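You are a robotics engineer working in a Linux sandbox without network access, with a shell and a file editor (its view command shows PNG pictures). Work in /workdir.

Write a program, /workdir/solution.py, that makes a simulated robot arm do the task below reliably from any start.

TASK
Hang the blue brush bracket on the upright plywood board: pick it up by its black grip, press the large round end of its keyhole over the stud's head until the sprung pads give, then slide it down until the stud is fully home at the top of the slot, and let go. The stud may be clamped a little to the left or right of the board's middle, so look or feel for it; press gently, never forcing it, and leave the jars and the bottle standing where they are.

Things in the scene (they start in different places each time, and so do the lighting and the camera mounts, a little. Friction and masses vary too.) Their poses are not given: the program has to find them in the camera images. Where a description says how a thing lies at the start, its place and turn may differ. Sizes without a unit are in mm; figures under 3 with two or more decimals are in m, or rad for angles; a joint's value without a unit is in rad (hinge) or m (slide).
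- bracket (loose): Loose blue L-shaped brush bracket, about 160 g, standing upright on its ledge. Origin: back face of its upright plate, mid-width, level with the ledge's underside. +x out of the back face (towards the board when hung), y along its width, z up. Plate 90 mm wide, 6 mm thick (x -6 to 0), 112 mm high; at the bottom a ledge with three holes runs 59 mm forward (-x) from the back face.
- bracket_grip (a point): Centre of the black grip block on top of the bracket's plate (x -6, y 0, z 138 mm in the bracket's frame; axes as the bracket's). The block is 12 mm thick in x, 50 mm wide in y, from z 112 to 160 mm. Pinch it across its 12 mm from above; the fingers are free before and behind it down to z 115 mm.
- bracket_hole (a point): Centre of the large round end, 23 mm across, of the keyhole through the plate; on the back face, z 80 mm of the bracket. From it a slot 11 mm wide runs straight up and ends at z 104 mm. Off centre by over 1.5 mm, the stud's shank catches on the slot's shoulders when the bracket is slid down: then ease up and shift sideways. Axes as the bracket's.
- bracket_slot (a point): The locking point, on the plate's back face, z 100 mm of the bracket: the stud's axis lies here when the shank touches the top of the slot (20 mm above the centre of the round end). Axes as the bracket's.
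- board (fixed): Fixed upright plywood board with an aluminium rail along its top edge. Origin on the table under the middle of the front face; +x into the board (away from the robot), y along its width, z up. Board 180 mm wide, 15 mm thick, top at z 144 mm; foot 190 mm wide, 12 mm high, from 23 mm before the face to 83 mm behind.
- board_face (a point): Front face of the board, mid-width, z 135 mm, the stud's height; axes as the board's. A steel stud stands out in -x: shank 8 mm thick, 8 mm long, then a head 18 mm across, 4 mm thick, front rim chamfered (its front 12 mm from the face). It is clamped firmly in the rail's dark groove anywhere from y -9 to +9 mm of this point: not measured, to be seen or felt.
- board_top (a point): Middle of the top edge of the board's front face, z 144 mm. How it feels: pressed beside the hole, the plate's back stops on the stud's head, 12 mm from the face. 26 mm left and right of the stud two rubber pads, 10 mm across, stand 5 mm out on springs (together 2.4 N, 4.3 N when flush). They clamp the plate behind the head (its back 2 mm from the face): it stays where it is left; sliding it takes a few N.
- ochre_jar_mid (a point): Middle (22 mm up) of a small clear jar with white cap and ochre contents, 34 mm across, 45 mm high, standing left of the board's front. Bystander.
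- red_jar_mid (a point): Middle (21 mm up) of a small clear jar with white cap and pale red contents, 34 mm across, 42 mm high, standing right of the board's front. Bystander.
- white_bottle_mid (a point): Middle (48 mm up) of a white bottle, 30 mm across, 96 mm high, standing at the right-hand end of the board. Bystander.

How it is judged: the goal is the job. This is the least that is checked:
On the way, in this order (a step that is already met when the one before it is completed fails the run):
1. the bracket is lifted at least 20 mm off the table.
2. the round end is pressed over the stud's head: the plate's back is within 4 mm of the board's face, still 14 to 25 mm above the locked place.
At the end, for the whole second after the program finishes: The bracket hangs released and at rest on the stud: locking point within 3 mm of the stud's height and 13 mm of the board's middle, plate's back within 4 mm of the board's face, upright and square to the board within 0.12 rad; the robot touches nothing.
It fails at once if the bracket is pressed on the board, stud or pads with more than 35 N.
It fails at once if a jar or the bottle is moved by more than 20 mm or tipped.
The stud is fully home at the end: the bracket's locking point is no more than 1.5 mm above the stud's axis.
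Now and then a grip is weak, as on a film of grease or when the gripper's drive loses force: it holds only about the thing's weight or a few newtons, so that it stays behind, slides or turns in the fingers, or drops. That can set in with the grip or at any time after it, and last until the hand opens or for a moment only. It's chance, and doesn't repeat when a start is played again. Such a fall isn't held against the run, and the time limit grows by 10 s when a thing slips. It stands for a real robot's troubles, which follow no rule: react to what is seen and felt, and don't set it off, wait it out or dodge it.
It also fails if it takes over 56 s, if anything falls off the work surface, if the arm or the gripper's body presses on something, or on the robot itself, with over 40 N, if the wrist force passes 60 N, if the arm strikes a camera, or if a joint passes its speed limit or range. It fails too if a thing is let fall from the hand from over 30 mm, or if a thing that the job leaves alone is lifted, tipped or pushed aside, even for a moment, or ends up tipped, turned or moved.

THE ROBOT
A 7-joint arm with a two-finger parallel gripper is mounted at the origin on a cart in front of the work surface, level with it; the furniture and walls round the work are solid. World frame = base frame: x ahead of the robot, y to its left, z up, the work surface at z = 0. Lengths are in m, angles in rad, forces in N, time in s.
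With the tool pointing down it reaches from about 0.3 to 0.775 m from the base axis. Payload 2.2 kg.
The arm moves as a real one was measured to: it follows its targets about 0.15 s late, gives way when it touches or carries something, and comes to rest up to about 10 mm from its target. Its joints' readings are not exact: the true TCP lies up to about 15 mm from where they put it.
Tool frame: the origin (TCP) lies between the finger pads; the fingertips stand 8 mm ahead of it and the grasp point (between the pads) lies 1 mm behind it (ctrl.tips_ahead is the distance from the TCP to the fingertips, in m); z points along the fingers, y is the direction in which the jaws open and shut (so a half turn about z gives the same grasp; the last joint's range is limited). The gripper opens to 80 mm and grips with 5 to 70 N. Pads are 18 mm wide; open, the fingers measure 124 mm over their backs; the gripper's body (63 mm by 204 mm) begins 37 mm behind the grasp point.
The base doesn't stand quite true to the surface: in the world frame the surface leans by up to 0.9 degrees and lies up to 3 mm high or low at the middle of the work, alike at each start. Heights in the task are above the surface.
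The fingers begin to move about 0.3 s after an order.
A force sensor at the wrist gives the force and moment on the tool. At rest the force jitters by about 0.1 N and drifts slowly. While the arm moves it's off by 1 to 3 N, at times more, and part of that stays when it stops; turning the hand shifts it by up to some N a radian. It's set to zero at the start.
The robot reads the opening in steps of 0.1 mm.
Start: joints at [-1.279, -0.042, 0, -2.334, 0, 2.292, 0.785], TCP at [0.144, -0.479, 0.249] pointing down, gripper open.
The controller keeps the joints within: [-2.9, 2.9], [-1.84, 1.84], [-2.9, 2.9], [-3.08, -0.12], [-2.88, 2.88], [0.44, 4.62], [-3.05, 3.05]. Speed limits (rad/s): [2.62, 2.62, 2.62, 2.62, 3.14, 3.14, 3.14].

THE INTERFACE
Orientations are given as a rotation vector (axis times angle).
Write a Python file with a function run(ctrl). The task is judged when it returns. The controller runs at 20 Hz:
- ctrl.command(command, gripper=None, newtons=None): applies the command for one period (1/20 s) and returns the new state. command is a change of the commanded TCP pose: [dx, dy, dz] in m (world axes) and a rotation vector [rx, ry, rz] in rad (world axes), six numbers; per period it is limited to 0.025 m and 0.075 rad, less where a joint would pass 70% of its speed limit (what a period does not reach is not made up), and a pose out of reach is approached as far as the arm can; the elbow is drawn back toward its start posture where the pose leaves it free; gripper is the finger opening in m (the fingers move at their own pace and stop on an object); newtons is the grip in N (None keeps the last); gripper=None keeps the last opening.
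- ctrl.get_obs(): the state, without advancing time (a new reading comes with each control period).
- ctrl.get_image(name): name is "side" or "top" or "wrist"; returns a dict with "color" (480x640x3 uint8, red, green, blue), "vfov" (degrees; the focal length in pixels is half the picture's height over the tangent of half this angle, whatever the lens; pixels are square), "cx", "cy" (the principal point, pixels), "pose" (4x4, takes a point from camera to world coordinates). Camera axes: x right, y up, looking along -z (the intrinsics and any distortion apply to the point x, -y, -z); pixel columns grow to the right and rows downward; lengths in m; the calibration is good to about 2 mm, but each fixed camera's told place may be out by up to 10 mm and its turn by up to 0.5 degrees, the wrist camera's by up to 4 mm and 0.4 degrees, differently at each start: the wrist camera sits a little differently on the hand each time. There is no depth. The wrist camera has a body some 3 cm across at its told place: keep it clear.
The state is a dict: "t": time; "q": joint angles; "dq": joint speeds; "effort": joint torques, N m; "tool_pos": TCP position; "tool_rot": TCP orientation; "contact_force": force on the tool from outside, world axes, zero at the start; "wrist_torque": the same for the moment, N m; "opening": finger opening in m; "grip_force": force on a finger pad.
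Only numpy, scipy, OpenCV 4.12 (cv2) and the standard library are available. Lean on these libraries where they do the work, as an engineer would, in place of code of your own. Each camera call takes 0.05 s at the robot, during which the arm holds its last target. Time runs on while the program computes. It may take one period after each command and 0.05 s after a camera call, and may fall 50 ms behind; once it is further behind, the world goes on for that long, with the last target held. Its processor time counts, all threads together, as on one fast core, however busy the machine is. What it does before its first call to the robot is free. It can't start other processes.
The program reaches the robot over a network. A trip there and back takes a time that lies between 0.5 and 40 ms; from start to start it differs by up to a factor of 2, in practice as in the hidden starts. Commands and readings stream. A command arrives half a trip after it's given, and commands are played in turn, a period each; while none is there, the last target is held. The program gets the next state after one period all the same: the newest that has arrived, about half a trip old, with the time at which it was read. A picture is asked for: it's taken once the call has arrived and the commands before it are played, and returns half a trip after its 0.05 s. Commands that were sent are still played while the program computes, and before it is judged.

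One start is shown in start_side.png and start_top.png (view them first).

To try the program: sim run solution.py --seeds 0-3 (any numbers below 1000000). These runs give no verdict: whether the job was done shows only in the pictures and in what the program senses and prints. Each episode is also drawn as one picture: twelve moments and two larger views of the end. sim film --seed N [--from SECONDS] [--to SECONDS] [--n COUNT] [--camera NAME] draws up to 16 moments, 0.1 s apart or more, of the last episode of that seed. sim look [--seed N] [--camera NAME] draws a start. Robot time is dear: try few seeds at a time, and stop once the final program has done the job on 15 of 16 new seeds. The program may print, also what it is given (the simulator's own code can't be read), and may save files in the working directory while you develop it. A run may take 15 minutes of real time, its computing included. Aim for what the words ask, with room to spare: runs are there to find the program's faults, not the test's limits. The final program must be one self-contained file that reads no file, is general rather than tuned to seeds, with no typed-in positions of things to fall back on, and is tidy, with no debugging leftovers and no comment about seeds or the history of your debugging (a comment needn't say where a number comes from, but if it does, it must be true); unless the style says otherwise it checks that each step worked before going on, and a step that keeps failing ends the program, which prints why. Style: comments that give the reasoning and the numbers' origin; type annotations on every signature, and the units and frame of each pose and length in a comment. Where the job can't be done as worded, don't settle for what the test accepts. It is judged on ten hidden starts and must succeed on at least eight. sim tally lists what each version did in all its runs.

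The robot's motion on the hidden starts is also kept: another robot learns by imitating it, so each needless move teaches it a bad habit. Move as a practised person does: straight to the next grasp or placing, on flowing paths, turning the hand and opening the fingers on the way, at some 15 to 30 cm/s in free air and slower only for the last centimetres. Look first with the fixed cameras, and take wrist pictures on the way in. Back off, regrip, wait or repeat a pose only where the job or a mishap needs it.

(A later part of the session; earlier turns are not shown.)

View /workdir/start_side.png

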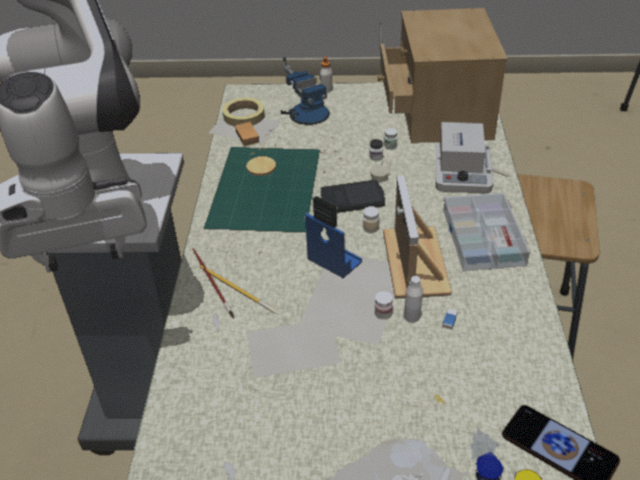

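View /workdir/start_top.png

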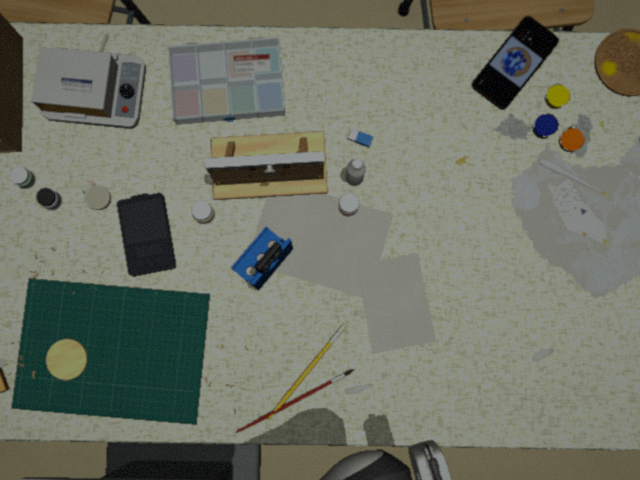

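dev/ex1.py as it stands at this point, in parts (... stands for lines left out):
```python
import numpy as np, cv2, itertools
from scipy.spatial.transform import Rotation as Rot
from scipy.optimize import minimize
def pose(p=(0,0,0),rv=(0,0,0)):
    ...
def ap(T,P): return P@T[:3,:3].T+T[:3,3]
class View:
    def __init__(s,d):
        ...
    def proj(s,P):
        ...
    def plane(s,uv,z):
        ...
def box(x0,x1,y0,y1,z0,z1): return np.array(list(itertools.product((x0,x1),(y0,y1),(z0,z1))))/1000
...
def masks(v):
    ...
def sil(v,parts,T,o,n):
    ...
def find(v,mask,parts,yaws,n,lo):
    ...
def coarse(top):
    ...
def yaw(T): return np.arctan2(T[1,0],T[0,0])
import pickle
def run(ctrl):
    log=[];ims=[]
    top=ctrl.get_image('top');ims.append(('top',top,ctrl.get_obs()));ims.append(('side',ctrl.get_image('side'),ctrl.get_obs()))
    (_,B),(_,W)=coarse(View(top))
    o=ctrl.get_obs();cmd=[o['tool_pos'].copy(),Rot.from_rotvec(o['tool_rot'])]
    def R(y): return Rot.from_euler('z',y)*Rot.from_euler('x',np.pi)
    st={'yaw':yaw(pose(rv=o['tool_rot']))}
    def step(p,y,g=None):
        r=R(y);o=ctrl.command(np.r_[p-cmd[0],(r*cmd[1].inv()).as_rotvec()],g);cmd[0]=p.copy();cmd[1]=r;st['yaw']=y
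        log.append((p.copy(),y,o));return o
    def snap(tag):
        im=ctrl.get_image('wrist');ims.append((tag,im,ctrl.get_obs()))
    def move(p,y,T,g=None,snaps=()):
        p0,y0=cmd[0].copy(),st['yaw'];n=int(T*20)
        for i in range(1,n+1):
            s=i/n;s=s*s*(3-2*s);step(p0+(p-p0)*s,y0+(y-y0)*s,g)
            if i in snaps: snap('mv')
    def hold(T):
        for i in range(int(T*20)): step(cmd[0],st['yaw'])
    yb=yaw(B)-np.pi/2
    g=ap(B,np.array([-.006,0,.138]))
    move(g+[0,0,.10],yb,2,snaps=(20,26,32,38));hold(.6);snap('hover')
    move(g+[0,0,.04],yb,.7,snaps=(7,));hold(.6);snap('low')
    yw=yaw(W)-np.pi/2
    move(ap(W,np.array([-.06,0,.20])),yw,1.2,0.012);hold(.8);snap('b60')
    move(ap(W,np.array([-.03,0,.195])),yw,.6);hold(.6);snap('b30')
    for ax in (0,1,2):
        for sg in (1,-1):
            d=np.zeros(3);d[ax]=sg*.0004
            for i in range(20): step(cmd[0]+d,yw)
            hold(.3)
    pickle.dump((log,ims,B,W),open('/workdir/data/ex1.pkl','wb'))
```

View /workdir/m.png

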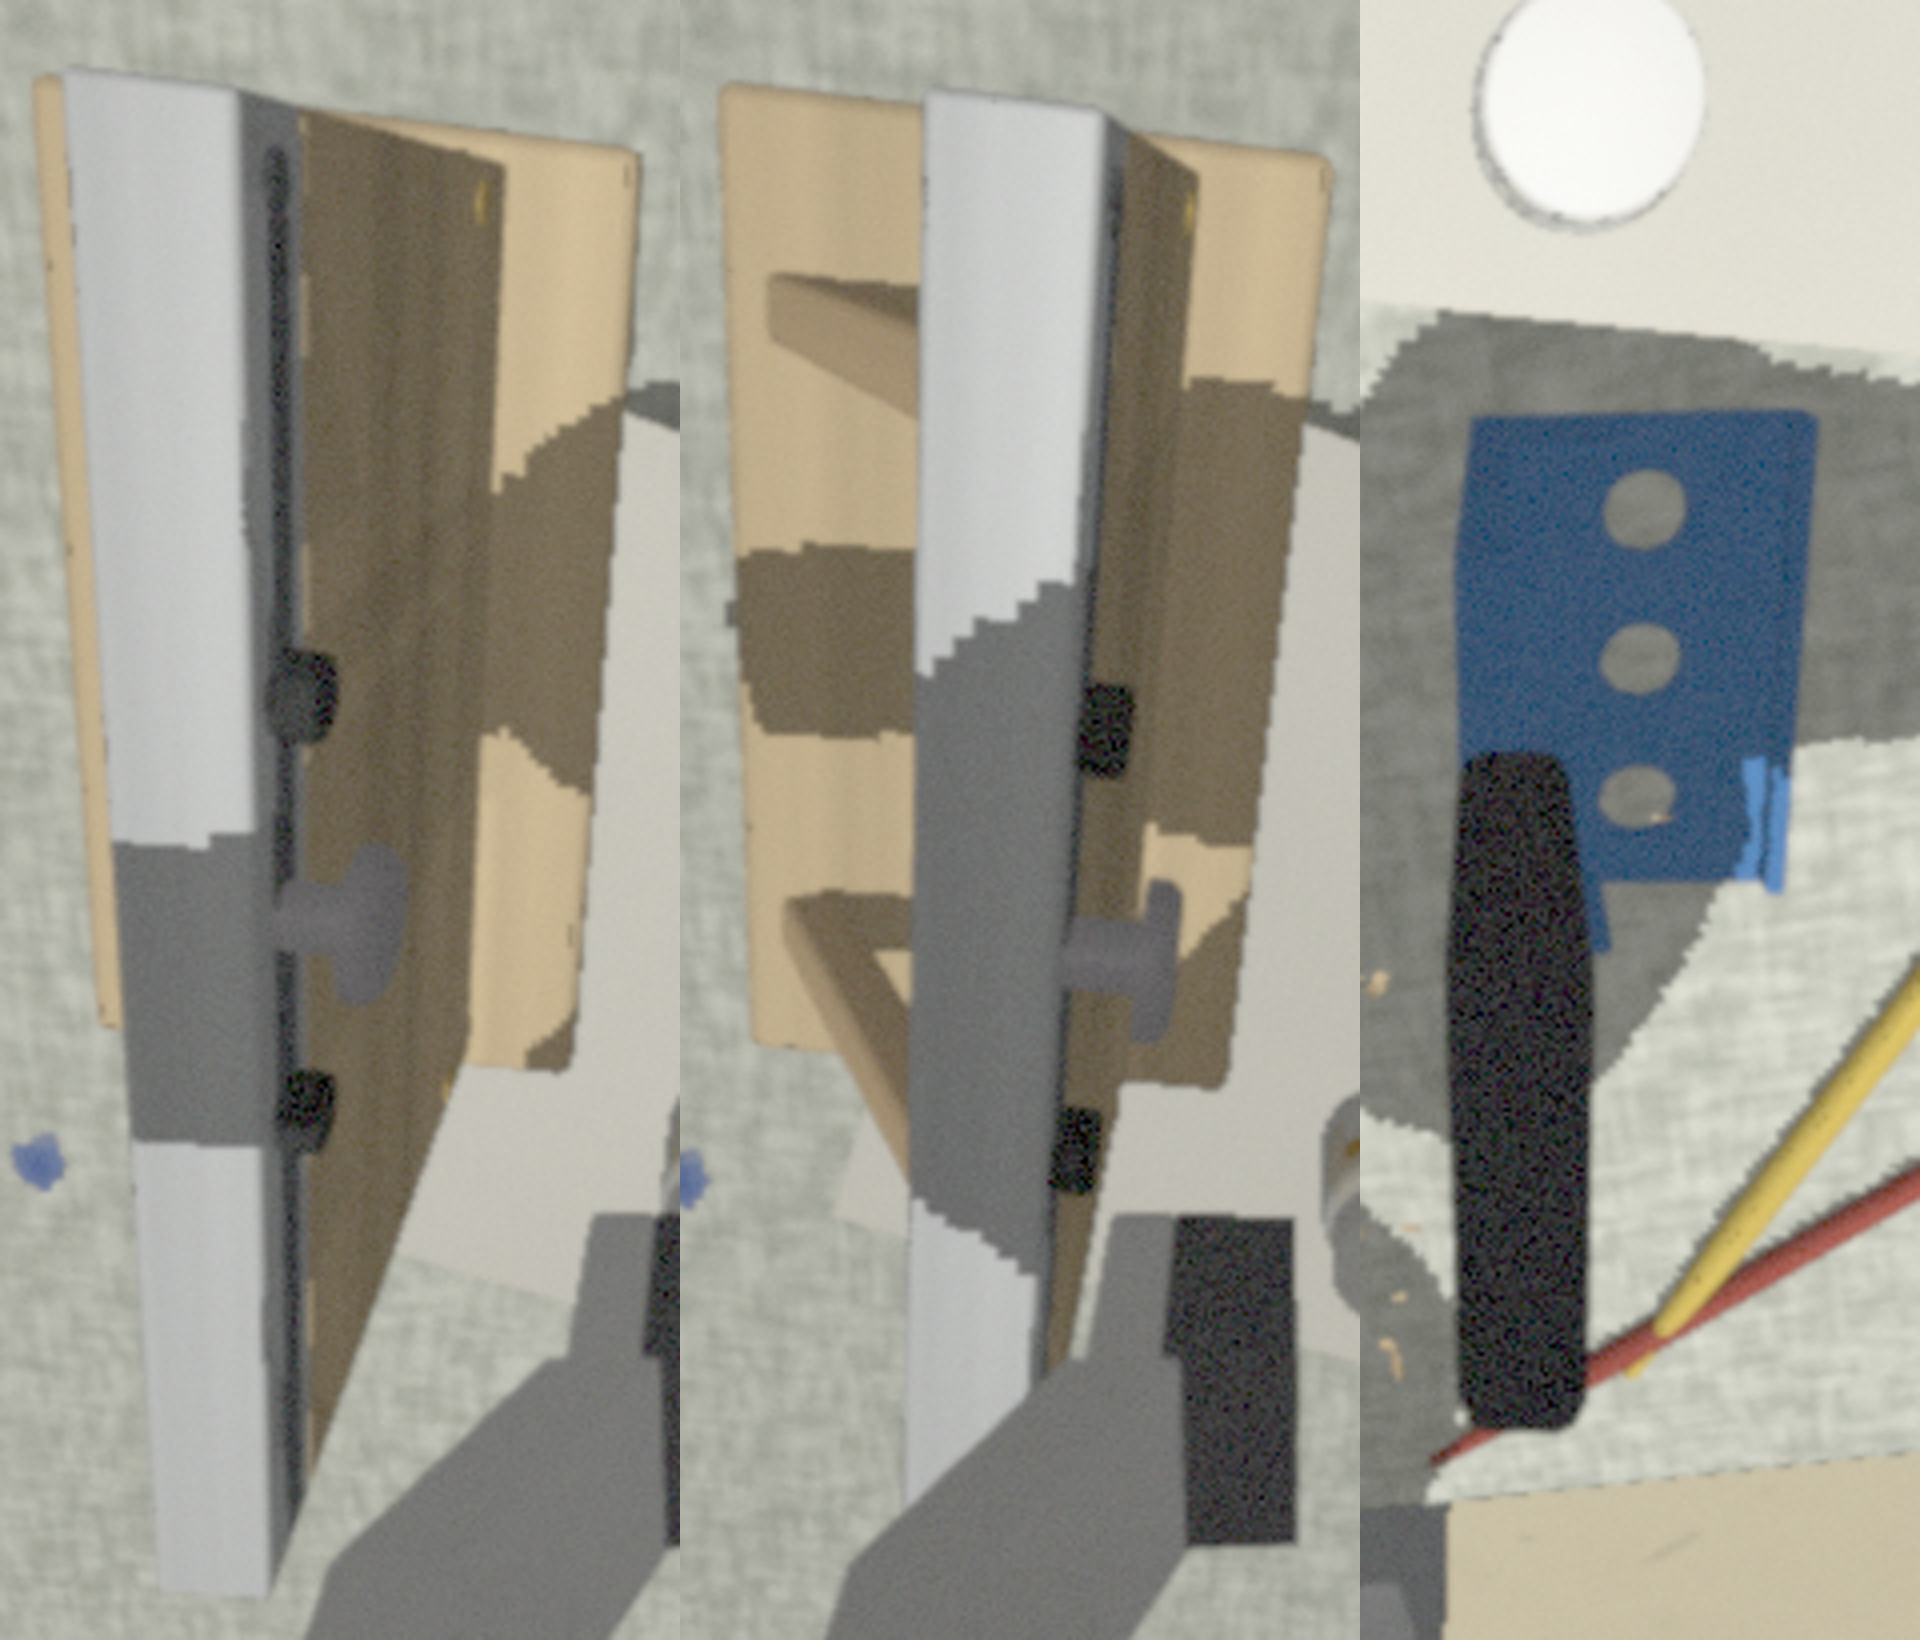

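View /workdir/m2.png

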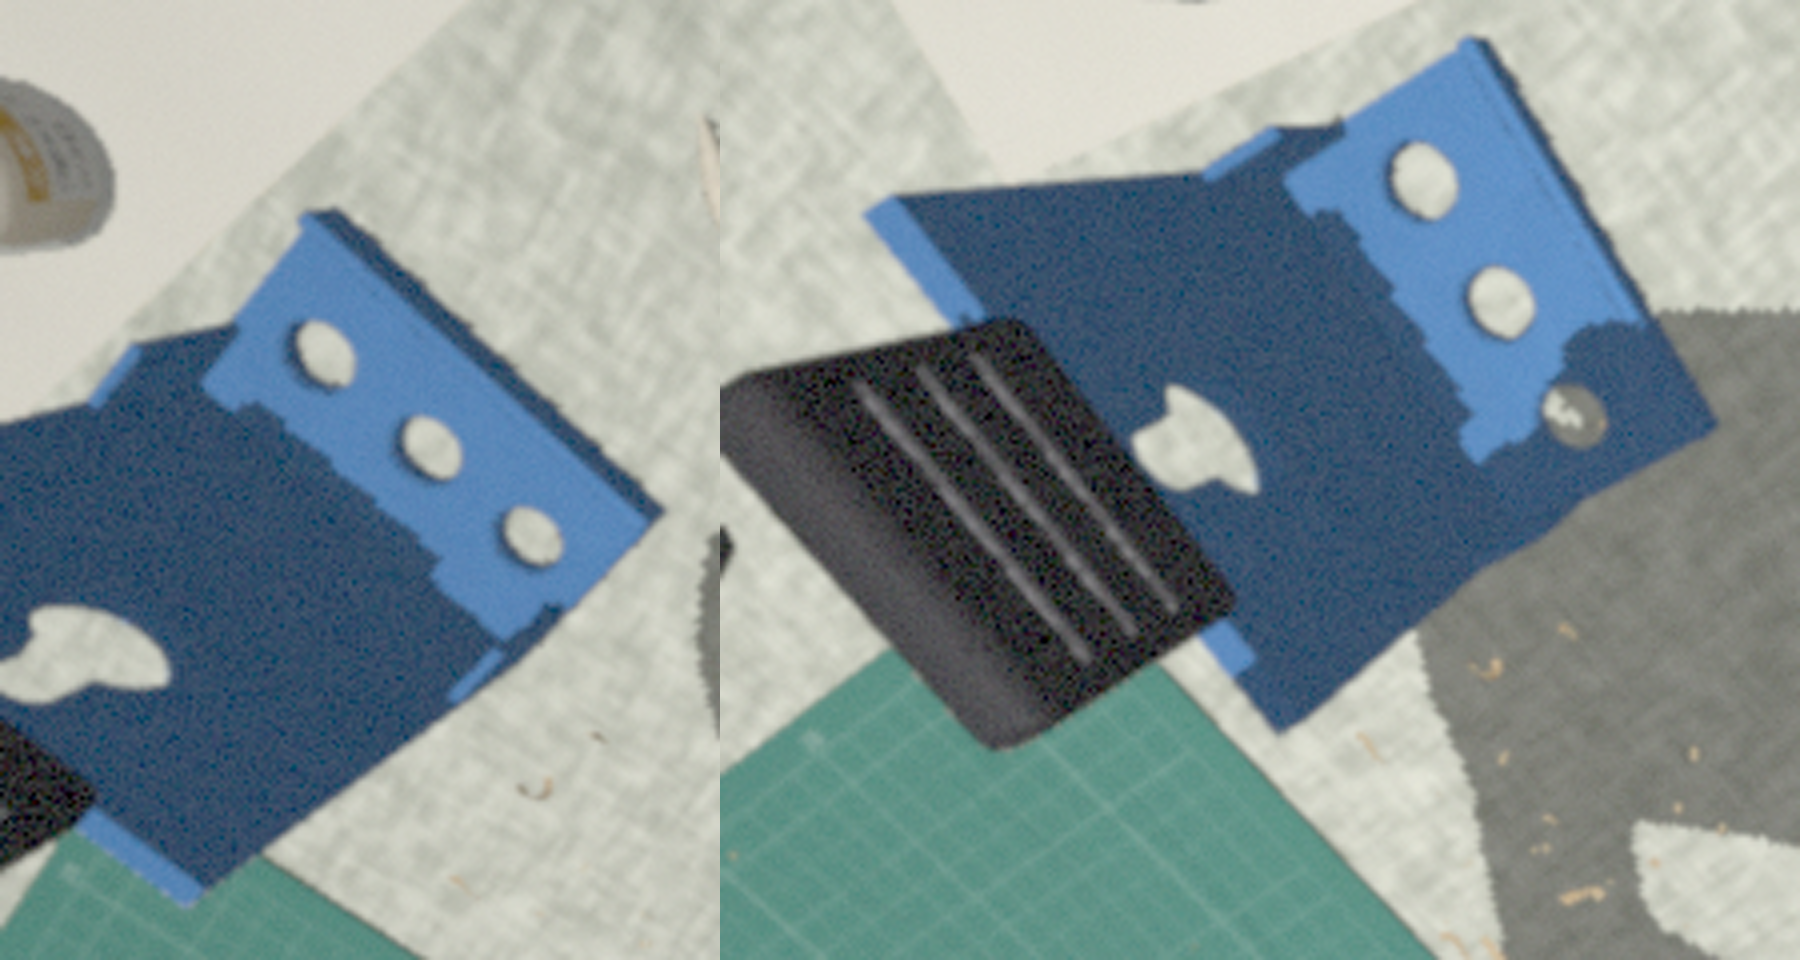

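```bash
cd /workdir; cat > dev/vis.py <<'E'
from __future__ import annotations
import itertools
from dataclasses import dataclass
import cv2, numpy as np
from scipy.optimize import least_squares
from scipy.spatial import ConvexHull
from scipy.spatial.transform import Rotation
Array=np.ndarray
MM=1e-3
BLUE,BLACK,WOOD,METAL,OTHER=range(5)
def pose(p=(0,0,0),rv=(0,0,0)):
    T=np.eye(4);T[:3,:3]=cv2.Rodrigues(np.array(rv,float))[0];T[:3,3]=p;return T
def apply(T,P): return np.asarray(P)@T[:3,:3].T+T[:3,3]
inv=np.linalg.inv
def yaw_of(T): return np.arctan2(T[1,0],T[0,0])
def rotvec(T): return Rotation.from_matrix(T[:3,:3]).as_rotvec()
class View:
    def __init__(s,d):
        s.rgb=d['color'].astype(np.float32);s.f=240/np.tan(np.radians(d['vfov'])/2);s.c=np.array([d['cx'],d['cy']])-0.5;s.pose=d['pose']@np.diag([1,-1,-1,1.])
    def pixels(s,Q): return Q[...,:2]/np.maximum(Q[...,2:],0.02)*s.f+s.c
    def project(s,P): return s.pixels(apply(inv(s.pose),P))
    def rays(s,uv): return np.concatenate([(uv-s.c)/s.f,np.ones_like(uv[...,:1])],-1)
    def on_level(s,uv,z):
        d=s.pose[:3,:3]@s.rays(uv);return s.pose[:3,3]+d*(z-s.pose[2,3])/d[2]
class Solid:
    def __init__(s,pts,mat,trust=1.,slides=False):
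        s.points=np.array(pts,float)*MM;s.material=mat;s.trust=trust;s.slides=slides
        s.planes=np.unique(ConvexHull(s.points).equations.round(7),axis=0)
def box(x,y,z): return np.array(list(itertools.product(x,y,z)),float)
def bevelled(x,y,z,b):
    c=box(x,y,z);inw=-np.sign(c-c.mean(0))*b
    return np.vstack([c+inw*(1-e) for e in np.eye(3)])
def rod(y,z,rings):
    a=np.linspace(0,2*np.pi,16,endpoint=False)
    return np.vstack([np.c_[np.full(16,x),y+r*1.013*np.cos(a),z+r*1.013*np.sin(a)] for x,r in rings])
@dataclass
class Model:
    solids:list
    holes:Array|None=None
    hole_r:float=0
    hole_t:float=0
def bracket(t=5,hx=-33,hy=28,hr=7.5,gx=-24,gz=32,gy=42,lx=-56,lz=10,bev=1.5,L=-59,W=45,top=112):
    return Model([Solid(box((-6,0),(-W,W),(0,top)),BLUE),Solid(box((L,0),(-W,W),(0,t)),BLUE),Solid(box((L,lx),(-W,W),(0,lz)),BLUE),
      Solid(box((gx,0),(gy,W),(0,gz)),BLUE),Solid(box((gx,0),(-W,-gy),(0,gz)),BLUE),Solid(bevelled((-12,0),(-25,25),(112,160),bev),BLACK)],
      np.array([[hx,y,0] for y in(-hy,0,hy)])*MM,hr*MM,t*MM)
def board(rx0=0,rx1=15,ry=90,rz0=126,rz1=144,pr=5,px=-5,py=26,hr=9,ch=1.5,fy=95,fx0=-23,fx1=83,sz=135):
    return Model([Solid(box((fx0,fx1),(-fy,fy),(0,12)),WOOD,.4),Solid(box((0,15),(-90,90),(12,rz0)),WOOD,.4),Solid(box((rx0,rx1),(-ry,ry),(rz0,rz1)),METAL),
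      Solid(rod(0,sz,[(0,4),(-8,4)]),METAL,1,True),Solid(rod(0,sz,[(-8,hr),(-12+ch,hr),(-12,hr-ch)]),METAL,1,True),
      Solid(rod(py,sz,[(0,pr),(px,pr)]),BLACK,1,True),Solid(rod(-py,sz,[(0,pr),(px,pr)]),BLACK,1,True)])
def first_hit(model,eye,dirs,slide):
    depth=np.full((len(model.solids)+1,len(dirs)),np.inf);depth[-1]=1e3
    for i,s in enumerate(model.solids):
        gap=s.planes[:,:3]@(eye-[0,slide*s.slides,0])+s.planes[:,3]
        rate=s.planes[:,:3]@dirs.T+1e-12
        t=-gap[:,None]/rate
        enter=np.where(rate<0,t,0).max(0);leave=np.where(rate>0,t,np.inf).min(0)
        depth[i]=np.where(enter<leave,enter,np.inf)
    return depth.argmin(0),depth.min(0)
def outline(view,model,T,slide=0,spacing=4):
    C=inv(view.pose)@T;eye=inv(C)[:3,3]
    P=[];N=[];own=[]
    for i,s in enumerate(model.solids):
        V=s.points+[0,slide*s.slides,0];uv=view.pixels(apply(C,V))
        k=cv2.convexHull(uv.astype(np.float32),returnPoints=False)[:,0];k=np.r_[k,k[0]]
        d=np.diff(uv[k],axis=0);L=np.linalg.norm(d,axis=1)+1e-9;cum=np.r_[0,np.cumsum(L)]
        at=np.linspace(0,cum[-1],int(np.clip(cum[-1]/spacing*(2 if s.slides else s.trust),8,200)),endpoint=False)+.5
        seg=np.minimum(np.searchsorted(cum,at)-1,len(L)-1);u=(at-cum[seg])/L[seg]
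        P.append(V[k[seg]]*(1-u[:,None])+V[k[seg+1]]*u[:,None]);N.append((d/L[:,None])[seg][:,::-1]*[1,-1]);own.append(np.full(len(at),i))
    P,N,own=np.vstack(P),np.vstack(N),np.concatenate(own)
    mats=np.array([s.material for s in model.solids]+[OTHER])
    Q=apply(C,P);uv=view.pixels(Q)
    hit,depth=first_hit(model,eye,view.rays(np.vstack([uv-.3*N,uv+.3*N,uv+2.5*N]))@C[:3,:3],slide)
    hit=hit.reshape(3,-1);depth=depth.reshape(3,-1)
    keep=(hit[0]==own)&(mats[hit[1]]!=mats[own])&(mats[hit[2]]==mats[hit[1]])&(depth[1]>Q[:,2]-2*MM)
    P,N,own,beyond=P[keep],N[keep],own[keep],mats[hit[1][keep]]
    if model.holes is not None:
        a=np.linspace(0,2*np.pi,16,endpoint=False);r=np.tile(np.c_[np.cos(a),np.sin(a),0*a],(3,1))
        H=np.repeat(model.holes,16,0)+r*model.hole_r
        near=((eye-H)*r).sum(1)>0
        H[:,2]=np.where(near==(eye[2]>0),model.hole_t,0)
        Q=apply(C,H);uv=view.pixels(Q);d=view.pixels(apply(C,H+np.cross([0,0,1e-4],r)))-uv
        n=d[:,::-1]*[1,-1]/np.linalg.norm(d,axis=1)[:,None];n*=np.sign((n*(view.pixels(apply(C,H-1e-4*r))-uv)).sum(1))[:,None]
        hit,_=first_hit(model,eye,view.rays(uv)@C[:3,:3],slide);k=(hit==1)&(abs(eye[2])>.7*np.linalg.norm(eye))
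        P,N,own,beyond=np.vstack([P,H[k]]),np.vstack([N,n[k]]),np.r_[own,hit[k]],np.r_[beyond,np.full(k.sum(),OTHER)]
    uv=view.pixels(apply(C,P));k=((uv>6)&(uv<[634,474])).all(1)
    return P[k],uv[k],N[k],own[k],mats[own[k]],beyond[k]
def blueness(c): return (c[...,2]-np.maximum(c[...,0],c[...,1]))/(c[...,0]+c[...,1]+c[...,2]+30)
def woodness(c): return (c[...,0]-c[...,2])/(c[...,0]+c[...,1]+c[...,2]+30)
def find_edges(view,uv,N,inner,outer,reach):
    s=np.arange(-reach-4,reach+5,dtype=np.float32)
    tang=N[:,::-1]*[1,-1]
    g=(uv[:,None]+s[None,:,None]*N[:,None])
    prof=sum(cv2.remap(view.rgb,(g+k*tang[:,None]).astype(np.float32),None,cv2.INTER_LINEAR,borderMode=cv2.BORDER_REPLICATE) for k in(-1,0,1))/3
    # each feature is scaled so that a clear edge steps by about one
    feat=np.select([m[:,None] for m in(inner==BLUE,inner==BLACK,inner==WOOD,outer==WOOD)],
        [np.clip(blueness(prof),0,.16)/.12,-np.log(np.clip(prof.max(2),8,45))/.7,woodness(prof)/.1,-woodness(prof)/.1],-woodness(prof)/.04)
    n=2*reach+1
    step=(feat[:,2:2+n]+feat[:,3:3+n]-feat[:,5:5+n]-feat[:,6:6+n])/2
    grad=np.linalg.norm(prof[:,3:3+n]-prof[:,5:5+n],axis=2)
    score=np.clip(step,0,1)*np.sqrt(grad)*np.exp(-.5*(s[4:-4]/(reach+1))**2)
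    k=score.argmax(1);rows=np.arange(len(uv))
    win=prof[rows[:,None],k[:,None]+np.arange(1,8)]
    a,b=(win[:,0]+win[:,1])/2,(win[:,5]+win[:,6])/2;d=a-b;c2=(d*d).sum(1)+1e-6
    share=((win[:,1:6]-b[:,None])*d[:,None]).sum(2)/c2[:,None]
    sub=share.sum(1)-2.5
    ok=(step[rows,k]>.35)&(abs(sub)<1.5)&(c2>64)
    return s[4:-4][k]+sub,ok
@dataclass
class Fit:
    pose:Array
    slide:float
    support:float
    slide_support:float
    cov:Array
    dbg:tuple
def fit(view,model,T0,sigma,reaches=(10,4,2),slide0=0.,slide_sigma=1e-6,pivot=(0,0,0),hidden=None):
    sig=np.r_[sigma,slide_sigma];x=np.zeros(7);pv=np.array(pivot,float)
    C0=inv(view.pose)@T0
    def delta(x):
        D=pose(x[:3],x[3:6]);D[:3,3]+=pv-D[:3,:3]@pv;return D
    sl=np.array([s.slides for s in model.solids]);tr=np.array([s.trust for s in model.solids])
    for reach in reaches:
        P,uv,N,own,inner,outer=outline(view,model,T0@delta(x),slide0+x[6])
        if hidden is not None:
            k=~hidden(uv);P,uv,N,own,inner,outer=[a[k] for a in(P,uv,N,own,inner,outer)]
        if len(P)<10: return Fit(T0,slide0,0,0,np.diag(sig**2),())
        off,ok=find_edges(view,uv,N,inner,outer,reach)
        goal=(uv*N).sum(1)+off;shift=np.outer(sl[own],[0,1,0]);P=P-shift*x[6];w=tr[own]*ok;soft=max(.6,reach/4)
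        def miss(x): return (view.pixels(apply(C0@delta(x),P+shift*x[6]))*N).sum(1)-goal
        def res(y):
            r=miss(y*sig)/soft
            return np.r_[w*r/(1+r*r)**.35,y]
        sol=least_squares(res,x/sig,method='lm',xtol=1e-3,ftol=1e-3,max_nfev=60);x=sol.x*sig
    r=miss(x);good=ok&(abs(r)<1)
    return Fit(T0@delta(x),slide0+x[6],good.mean(),good[sl[own]].mean() if sl[own].any() else 0,inv(sol.jac.T@sol.jac)*np.outer(sig,sig),(uv,N,off,ok,r,own))
def draw(view,f,k=4,pad=15,gam=.6):
    uv,N,off,ok,r,own=f.dbg
    lo=np.maximum(uv.min(0)-pad,0).astype(int);hi=(uv.max(0)+pad).astype(int)
    im=cv2.resize(((view.rgb[lo[1]:hi[1],lo[0]:hi[0],::-1]/255)**gam*255).astype(np.uint8),None,fx=k,fy=k,interpolation=cv2.INTER_CUBIC)
    for p,n,o,g,e in zip(uv,N,off,ok,r):
        a=((p+n*(o+e)-lo+.5)*k).astype(int);b=((p+n*o-lo+.5)*k).astype(int)
        cv2.circle(im,tuple(map(int,a)),2,(0,255,0) if g and abs(e)<1 else (0,0,255),-1)
        if g: cv2.line(im,tuple(map(int,a)),tuple(map(int,b)),(0,255,255),1)
    return im
def tile(ims,cols):
    h=max(i.shape[0] for i in ims);rows=[]
    for j in range(0,len(ims),cols):
        h=max(i.shape[0] for i in ims[j:j+cols]);rows.append(np.hstack([np.pad(i,((0,h-i.shape[0]),(0,4),(0,0))) for i in ims[j:j+cols]]))
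    w=max(r.shape[1] for r in rows);return np.vstack([np.pad(r,((0,4),(0,w-r.shape[1]),(0,0))) for r in rows])
E
cat > dev/t1.py <<'E'
import sys;sys.path.insert(0,'dev')
from vis import *
import pickle,time
np.set_printoptions(precision=2,suppress=True,linewidth=200)
log,ims,B,W=pickle.load(open('data/ex1.pkl','rb'))
out=[]
def show(t,f): print(t,f.pose[:3,3]*1000,np.degrees(Rotation.from_matrix(f.pose[:3,:3]).as_euler('xyz')),'%.1f sup %.2f %.2f'%(f.slide*1000,f.support,f.slide_support),np.sqrt(np.diag(f.cov))*1000,len(f.dbg[0]))
BR,BO=bracket(),board()
v=View(ims[0][1]);f=fit(v,BR,B,[.01,.01,1e-4,1e-4,1e-4,.1],(4,2,2));show('top',f);out.append(draw(v,f,6));B=f.pose
f=fit(v,BO,W,[.01,.01,1e-4,1e-4,1e-4,.1],(5,3,2),0,.006);show('top',f);out.append(draw(v,f,5));W=f.pose;sl=f.slide
for i in (8,7,6,5,4,3,2):
    v=View(ims[i][1]);t=time.time();f=fit(v,BR,B,[.01,.01,.01,.02,.02,.1],(24,12,4,2,2));print(time.time()-t,end=' ');show(i,f);B=f.pose
    if i in(8,5,4,3,2):out.append(draw(v,f))
cv2.imwrite('m.png',tile(out,4));out=[]
for i in (9,10):
    v=View(ims[i][1]);t=time.time();f=fit(v,BO,W,[.01,.01,.01,.02,.02,.1],(24,12,4,2,2),sl,.003);print(time.time()-t,end=' ');show(i,f);out.append(draw(v,f))
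cv2.imwrite('m2.png',tile(out,4))
E
python3 dev/t1.py
```

View /workdir/m.png

View /workdir/m2.png

```text
top [ 426.64 -240.29   -0.  ] [ 0.   -0.   80.68] 0.0 sup 0.82 0.00 [0.2  0.26 0.1  0.1  0.1  6.61 0.  ] 108
top [ 572.82 -384.93   -0.  ] [-0.   -0.   -2.02] -7.1 sup 0.64 0.56 [0.18 0.61 0.1  0.1  0.1  3.99 0.74] 118
0.028247594833374023 8 [ 428.91 -242.16    5.34] [-0.86  1.37 81.35] 0.0 sup 0.78 0.00 [0.09 0.11 0.23 1.42 0.62 1.4  0.  ] 233
0.028737545013427734 7 [ 428.19 -243.17    5.83] [-0.37  1.36 81.1 ] 0.0 sup 0.80 0.00 [0.13 0.18 0.52 2.1  0.87 2.13 0.  ] 186
0.026272058486938477 6 [ 428.2  -243.39    6.04] [-0.3   1.36 81.05] 0.0 sup 0.78 0.00 [0.13 0.17 0.55 2.1  0.92 2.18 0.  ] 181
0.024658918380737305 5 [ 428.39 -241.56    6.83] [-0.2   0.64 80.76] 0.0 sup 0.69 0.00 [0.13 0.16 0.6  2.08 1.1  2.7  0.  ] 183
0.024256229400634766 4 [ 426.96 -241.4     6.24] [-0.1   0.64 81.19] 0.0 sup 0.73 0.00 [0.14 0.12 0.41 1.37 1.47 2.18 0.  ] 219
0.023688554763793945 3 [ 425.3  -241.35    4.78] [-0.06  1.03 81.3 ] 0.0 sup 0.78 0.00 [0.15 0.11 0.31 0.99 1.89 2.13 0.  ] 244
0.021394968032836914 2 [ 422.9  -241.01    5.86] [ 0.3   0.25 81.47] 0.0 sup 0.94 0.00 [0.26 0.16 0.5  1.61 3.65 3.17 0.  ] 163
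0.03250885009765625 9 [ 574.12 -382.83    6.45] [ 0.15 -0.54 -1.07] -5.6 sup 0.60 0.84 [0.45 0.47 0.26 3.66 3.37 1.73 0.2 ] 366
0.03353118896484375 10 [ 572.23 -383.39    8.22] [-0.02 -0.18 -1.63] -6.6 sup 0.65 0.89 [0.26 0.65 0.24 4.79 1.92 1.13 0.18] 375
```

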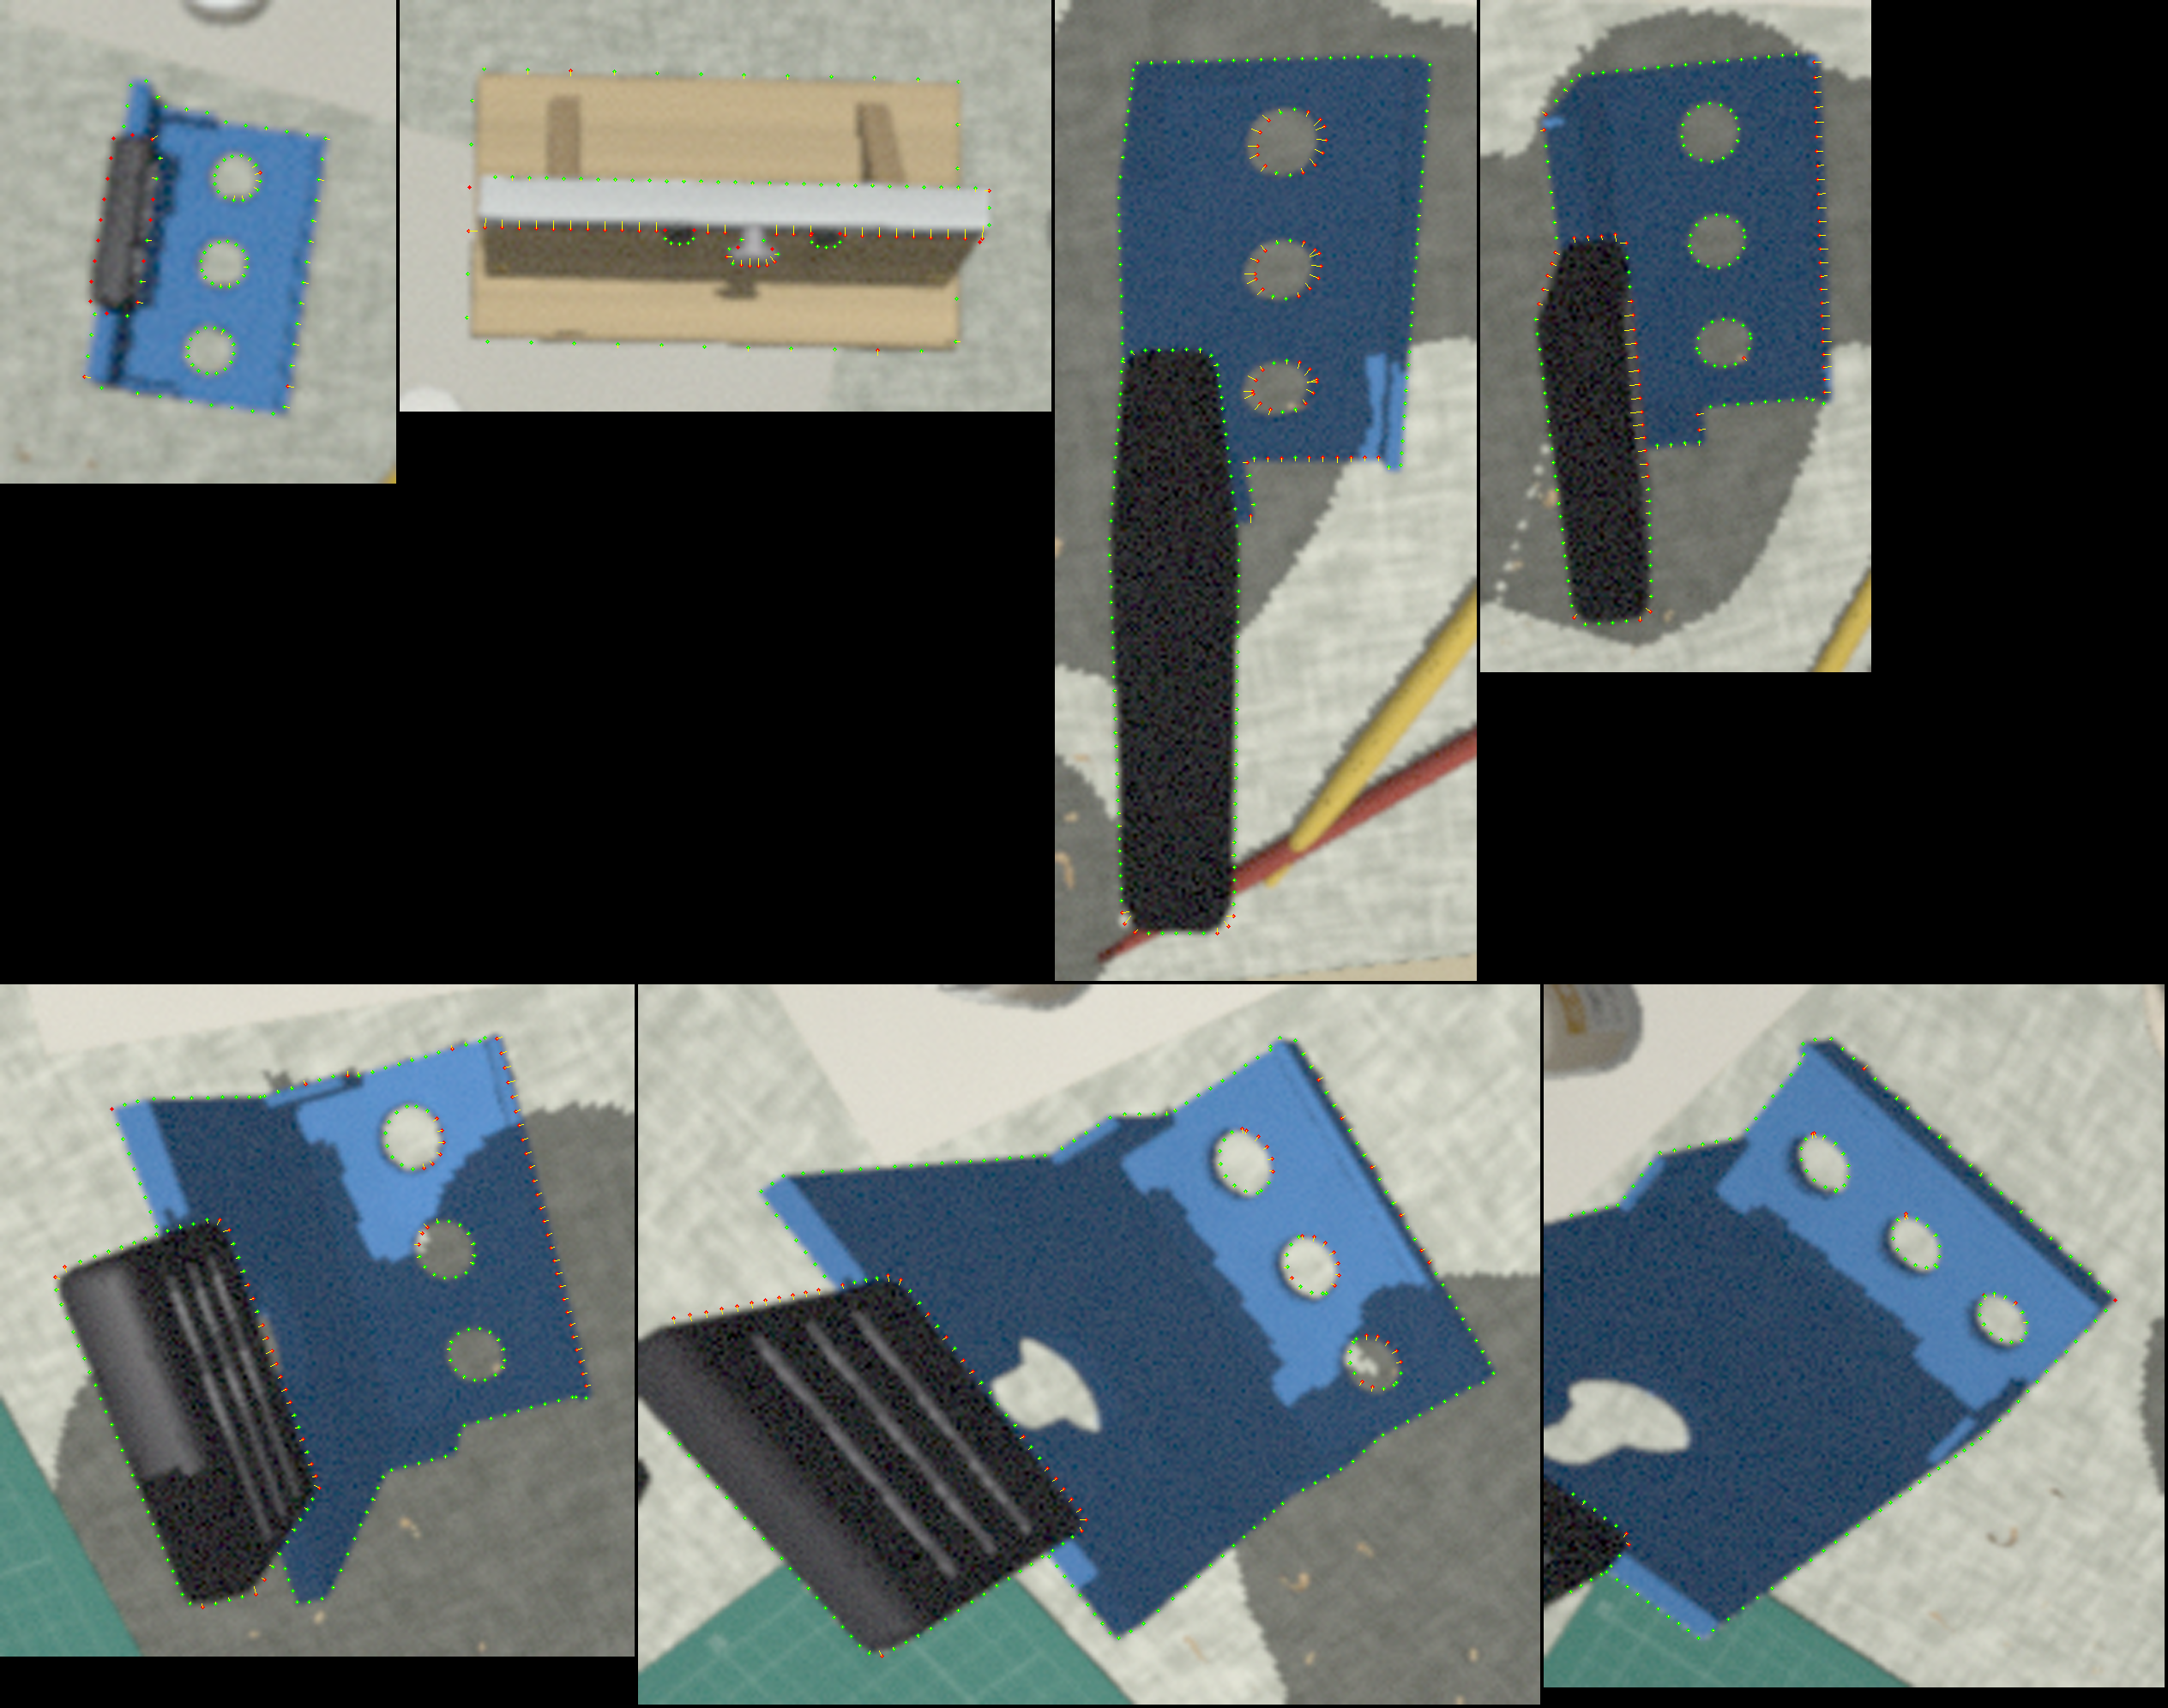

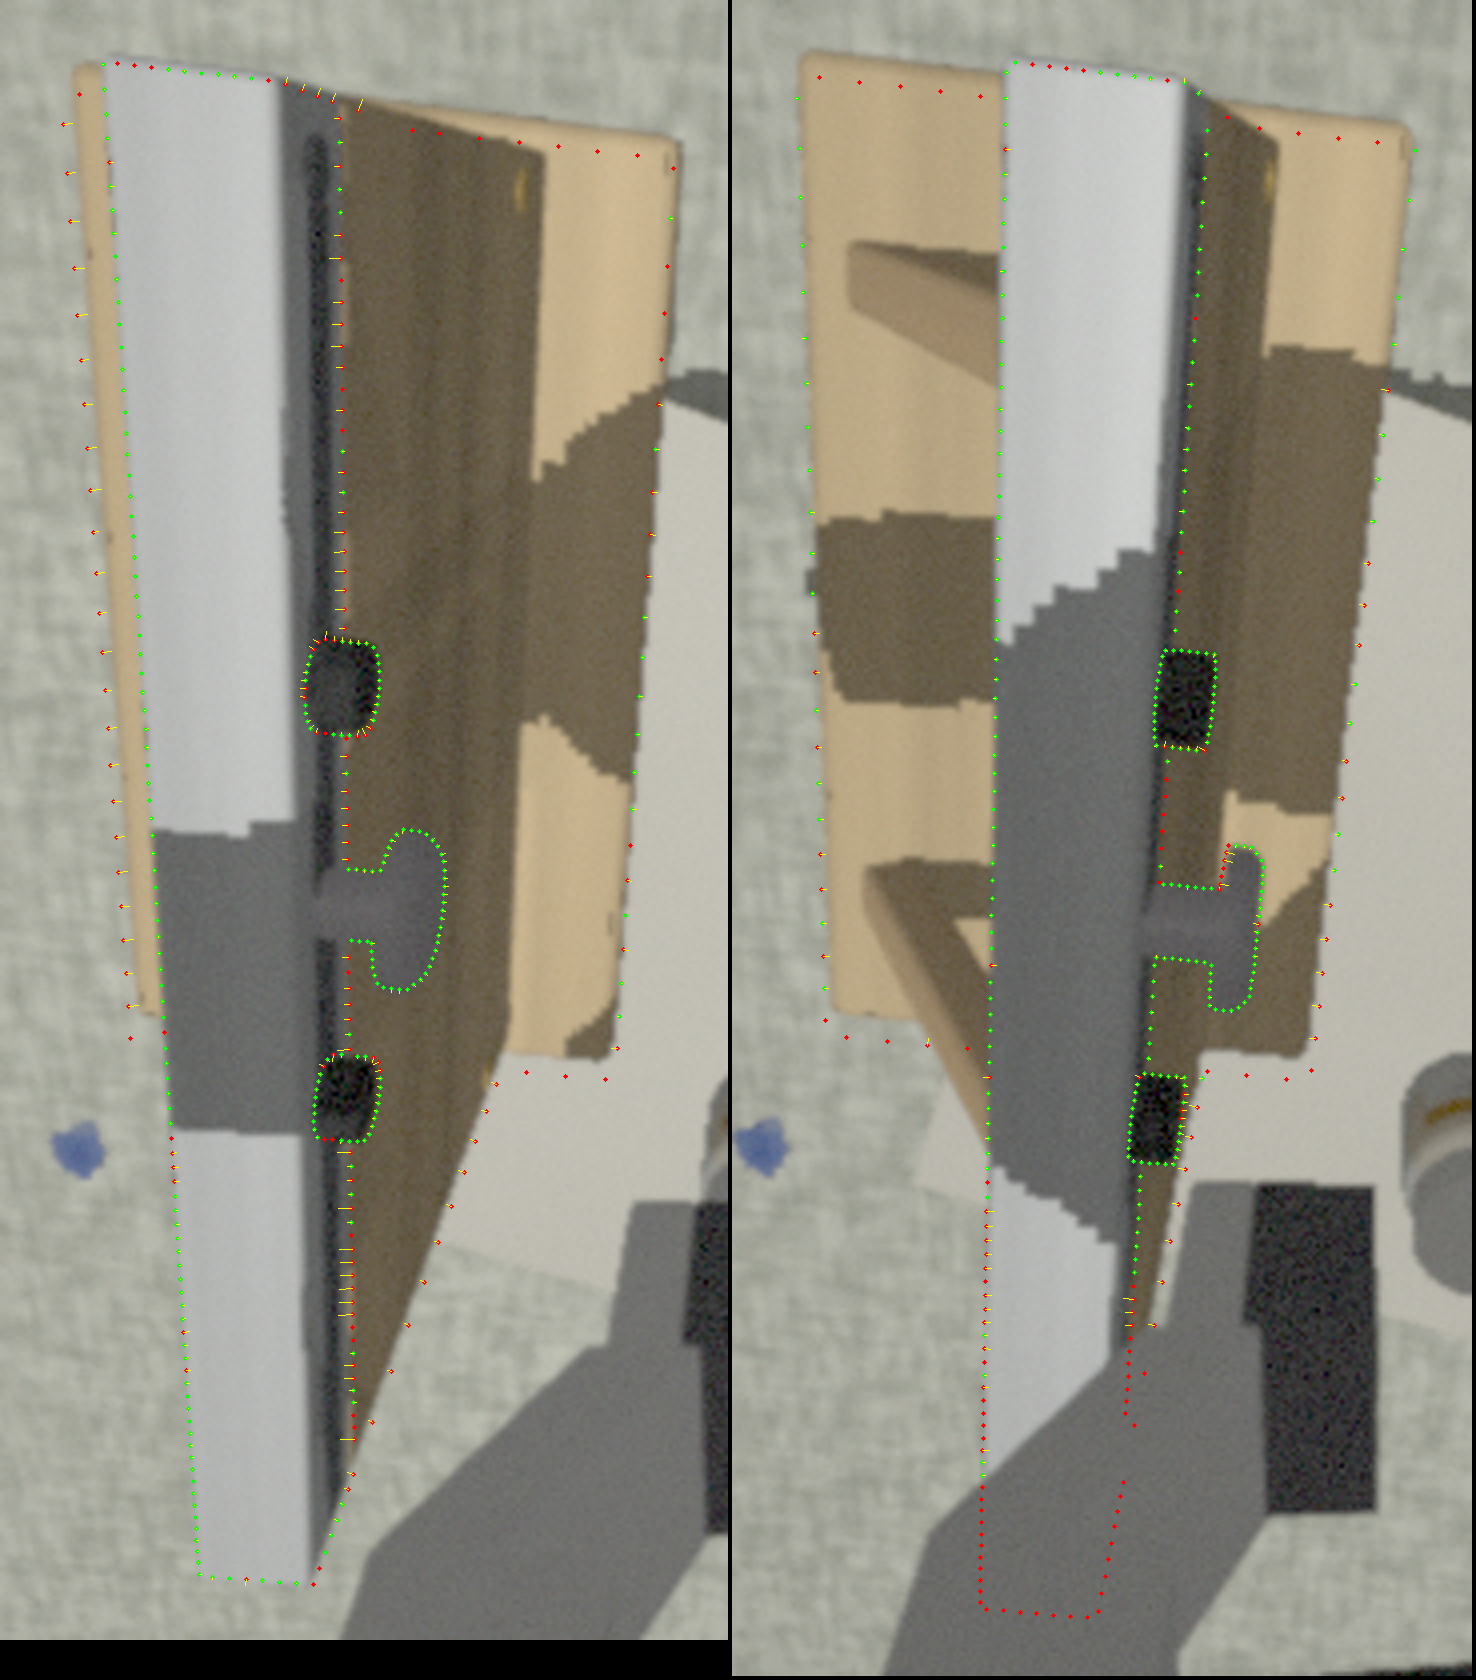

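```bash
cd /workdir; cat > dev/t2.py <<'E'
import sys;sys.path.insert(0,'dev')
import vis
from vis import *
import pickle,time,inspect
np.set_printoptions(precision=2,suppress=True,linewidth=200)
log,ims,B,W=pickle.load(open('data/ex1.pkl','rb'))
K=[0]
def pixels(s,Q):
    q=Q[...,:2]/np.maximum(Q[...,2:],0.02);return q*(1+K[0]*np.minimum((q*q).sum(-1,keepdims=True),1.5))*s.f+s.c
def rays(s,uv):
    d=(uv-s.c)/s.f;q=d
    for _ in range(5):q=d/(1+K[0]*np.minimum((q*q).sum(-1,keepdims=True),1.5))
    return np.concatenate([q,np.ones_like(uv[...,:1])],-1)
View.pixels=pixels;View.rays=rays
V={i:View(ims[i][1]) for i in range(2,11)}
def calib(make,idx,T0,names,sl=0):
    p={k:v.default for k,v in inspect.signature(make).parameters.items()};p['k']=0
    poses={i:(T0,sl) for i in idx}
    def cost(p,keep=False,re=(3,2)):
        K[0]=p['k']/100;m=make(**{k:v for k,v in p.items() if k!='k'});c=0
        for i in idx:
            f=fit(V[i],m,poses[i][0],[.01,.01,.01,.002 if len(re)>2 else .01,.002 if len(re)>2 else .01,.1],re,poses[i][1],.003)
            if keep: poses[i]=(f.pose,f.slide);fits[i]=f
            uv,N,off,ok,r,own=f.dbg;c+=np.where(ok,r*r/(r*r+.5),1).mean()
        return c/len(idx)
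    fits={};cost(p,True,(24,12,4,2));best=cost(p,True)
    for st in (1,1,.5,.25):
        for n in names:
            for sg in(1,-1):
                while True:
                    q=dict(p);q[n]+=sg*st
                    if n=='bev' and q[n]<=0:break
                    c=cost(q)
                    if c<best-2e-4: p=q;best=cost(p,True)
                    else:break
        print(best,p)
    cost(p,True)
    for i in idx: f=fits[i];print(i,f.pose[:3,3]*1000,np.degrees(Rotation.from_matrix(f.pose[:3,:3]).as_euler('xyz')),f.slide*1000,f.support)
    return [draw(V[i],fits[i]) for i in idx]
B=pose([.427,-.241,.005],[0,0,np.radians(81)]);W=pose([.573,-.383,.006],[0,0,np.radians(-1.5)])
o=calib(bracket,(8,5,4,3,2),B,'k hx hr hy t bev L W lz lx gx gz gy top'.split())
o+=calib(board,(9,10),W,'k rx0 rx1 rz0 rz1 ry fy fx0 fx1 ch px'.split(),-.0065)
cv2.imwrite('m.png',tile(o,7))
E
OMP_NUM_THREADS=1 python3 dev/t2.py
```

View /workdir/m.png

```text
0.16195196119790783 {'t': 5, 'hx': -31, 'hy': 28, 'hr': 7.5, 'gx': -24, 'gz': 34, 'gy': 43, 'lx': -56, 'lz': 10, 'bev': 2.5, 'L': -59, 'W': 45, 'top': 112, 'k': 0}
0.15234911518155586 {'t': 5, 'hx': -31, 'hy': 28, 'hr': 7.5, 'gx': -24, 'gz': 34, 'gy': 43, 'lx': -56, 'lz': 11, 'bev': 2.5, 'L': -59, 'W': 45, 'top': 112, 'k': 1}
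0.14780396530872342 {'t': 5.5, 'hx': -31, 'hy': 28, 'hr': 7.5, 'gx': -24.0, 'gz': 34, 'gy': 43, 'lx': -56, 'lz': 11, 'bev': 2.5, 'L': -59, 'W': 45, 'top': 112, 'k': 1.5}
0.1439936134872113 {'t': 5.5, 'hx': -31.25, 'hy': 28, 'hr': 7.5, 'gx': -23.75, 'gz': 34, 'gy': 43, 'lx': -56, 'lz': 11, 'bev': 2.25, 'L': -59, 'W': 45, 'top': 112, 'k': 1.5}
8 [ 429.1  -241.8     6.18] [-0.67  1.24 81.22] 0.0 0.9827586206896551
5 [ 427.96 -243.12    6.16] [-0.44  1.3  81.03] 0.0 0.875
4 [ 426.72 -242.57    5.04] [-0.27  1.36 81.1 ] 0.0 0.967741935483871
3 [ 424.96 -241.44    1.73] [-0.14  1.9  80.95] 0.0 0.9755102040816327
2 [ 423.2  -239.44   -0.85] [ 0.26  1.98 81.28] 0.0 0.9693251533742331
0.4532896366105881 {'rx0': 0, 'rx1': 15, 'ry': 90, 'rz0': 126, 'rz1': 144, 'pr': 5, 'px': -5, 'py': 26, 'hr': 9, 'ch': 1.5, 'fy': 95, 'fx0': -22, 'fx1': 83, 'sz': 135, 'k': -1}
0.4257441465585935 {'rx0': 0, 'rx1': 15, 'ry': 91, 'rz0': 126, 'rz1': 142, 'pr': 5, 'px': -5, 'py': 26, 'hr': 9, 'ch': 1.5, 'fy': 94, 'fx0': -22, 'fx1': 83, 'sz': 135, 'k': -1}
0.4255425538608866 {'rx0': 0, 'rx1': 15, 'ry': 91, 'rz0': 126, 'rz1': 142, 'pr': 5, 'px': -5, 'py': 26, 'hr': 9, 'ch': 1.5, 'fy': 94, 'fx0': -22, 'fx1': 82.5, 'sz': 135, 'k': -1}
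0.41094568335189596 {'rx0': 0, 'rx1': 15, 'ry': 90.75, 'rz0': 126.5, 'rz1': 142, 'pr': 5, 'px': -5, 'py': 26, 'hr': 9, 'ch': 1.5, 'fy': 94, 'fx0': -22, 'fx1': 82.5, 'sz': 135, 'k': -1.25}
9 [ 584.03 -388.22   12.24] [-2.3  -5.34 -2.03] -8.923883118501374 0.6622340425531915
10 [ 571.85 -386.86   10.12] [-1.75 -0.11 -1.84] -8.167546075307762 0.7299465240641712
```

```text
read_image /workdir/m.png failed: ret.returncode=1, ret.stderr=b'convert: the picture is 5012x1660 pixels; each side may be at most 4096\n'
```

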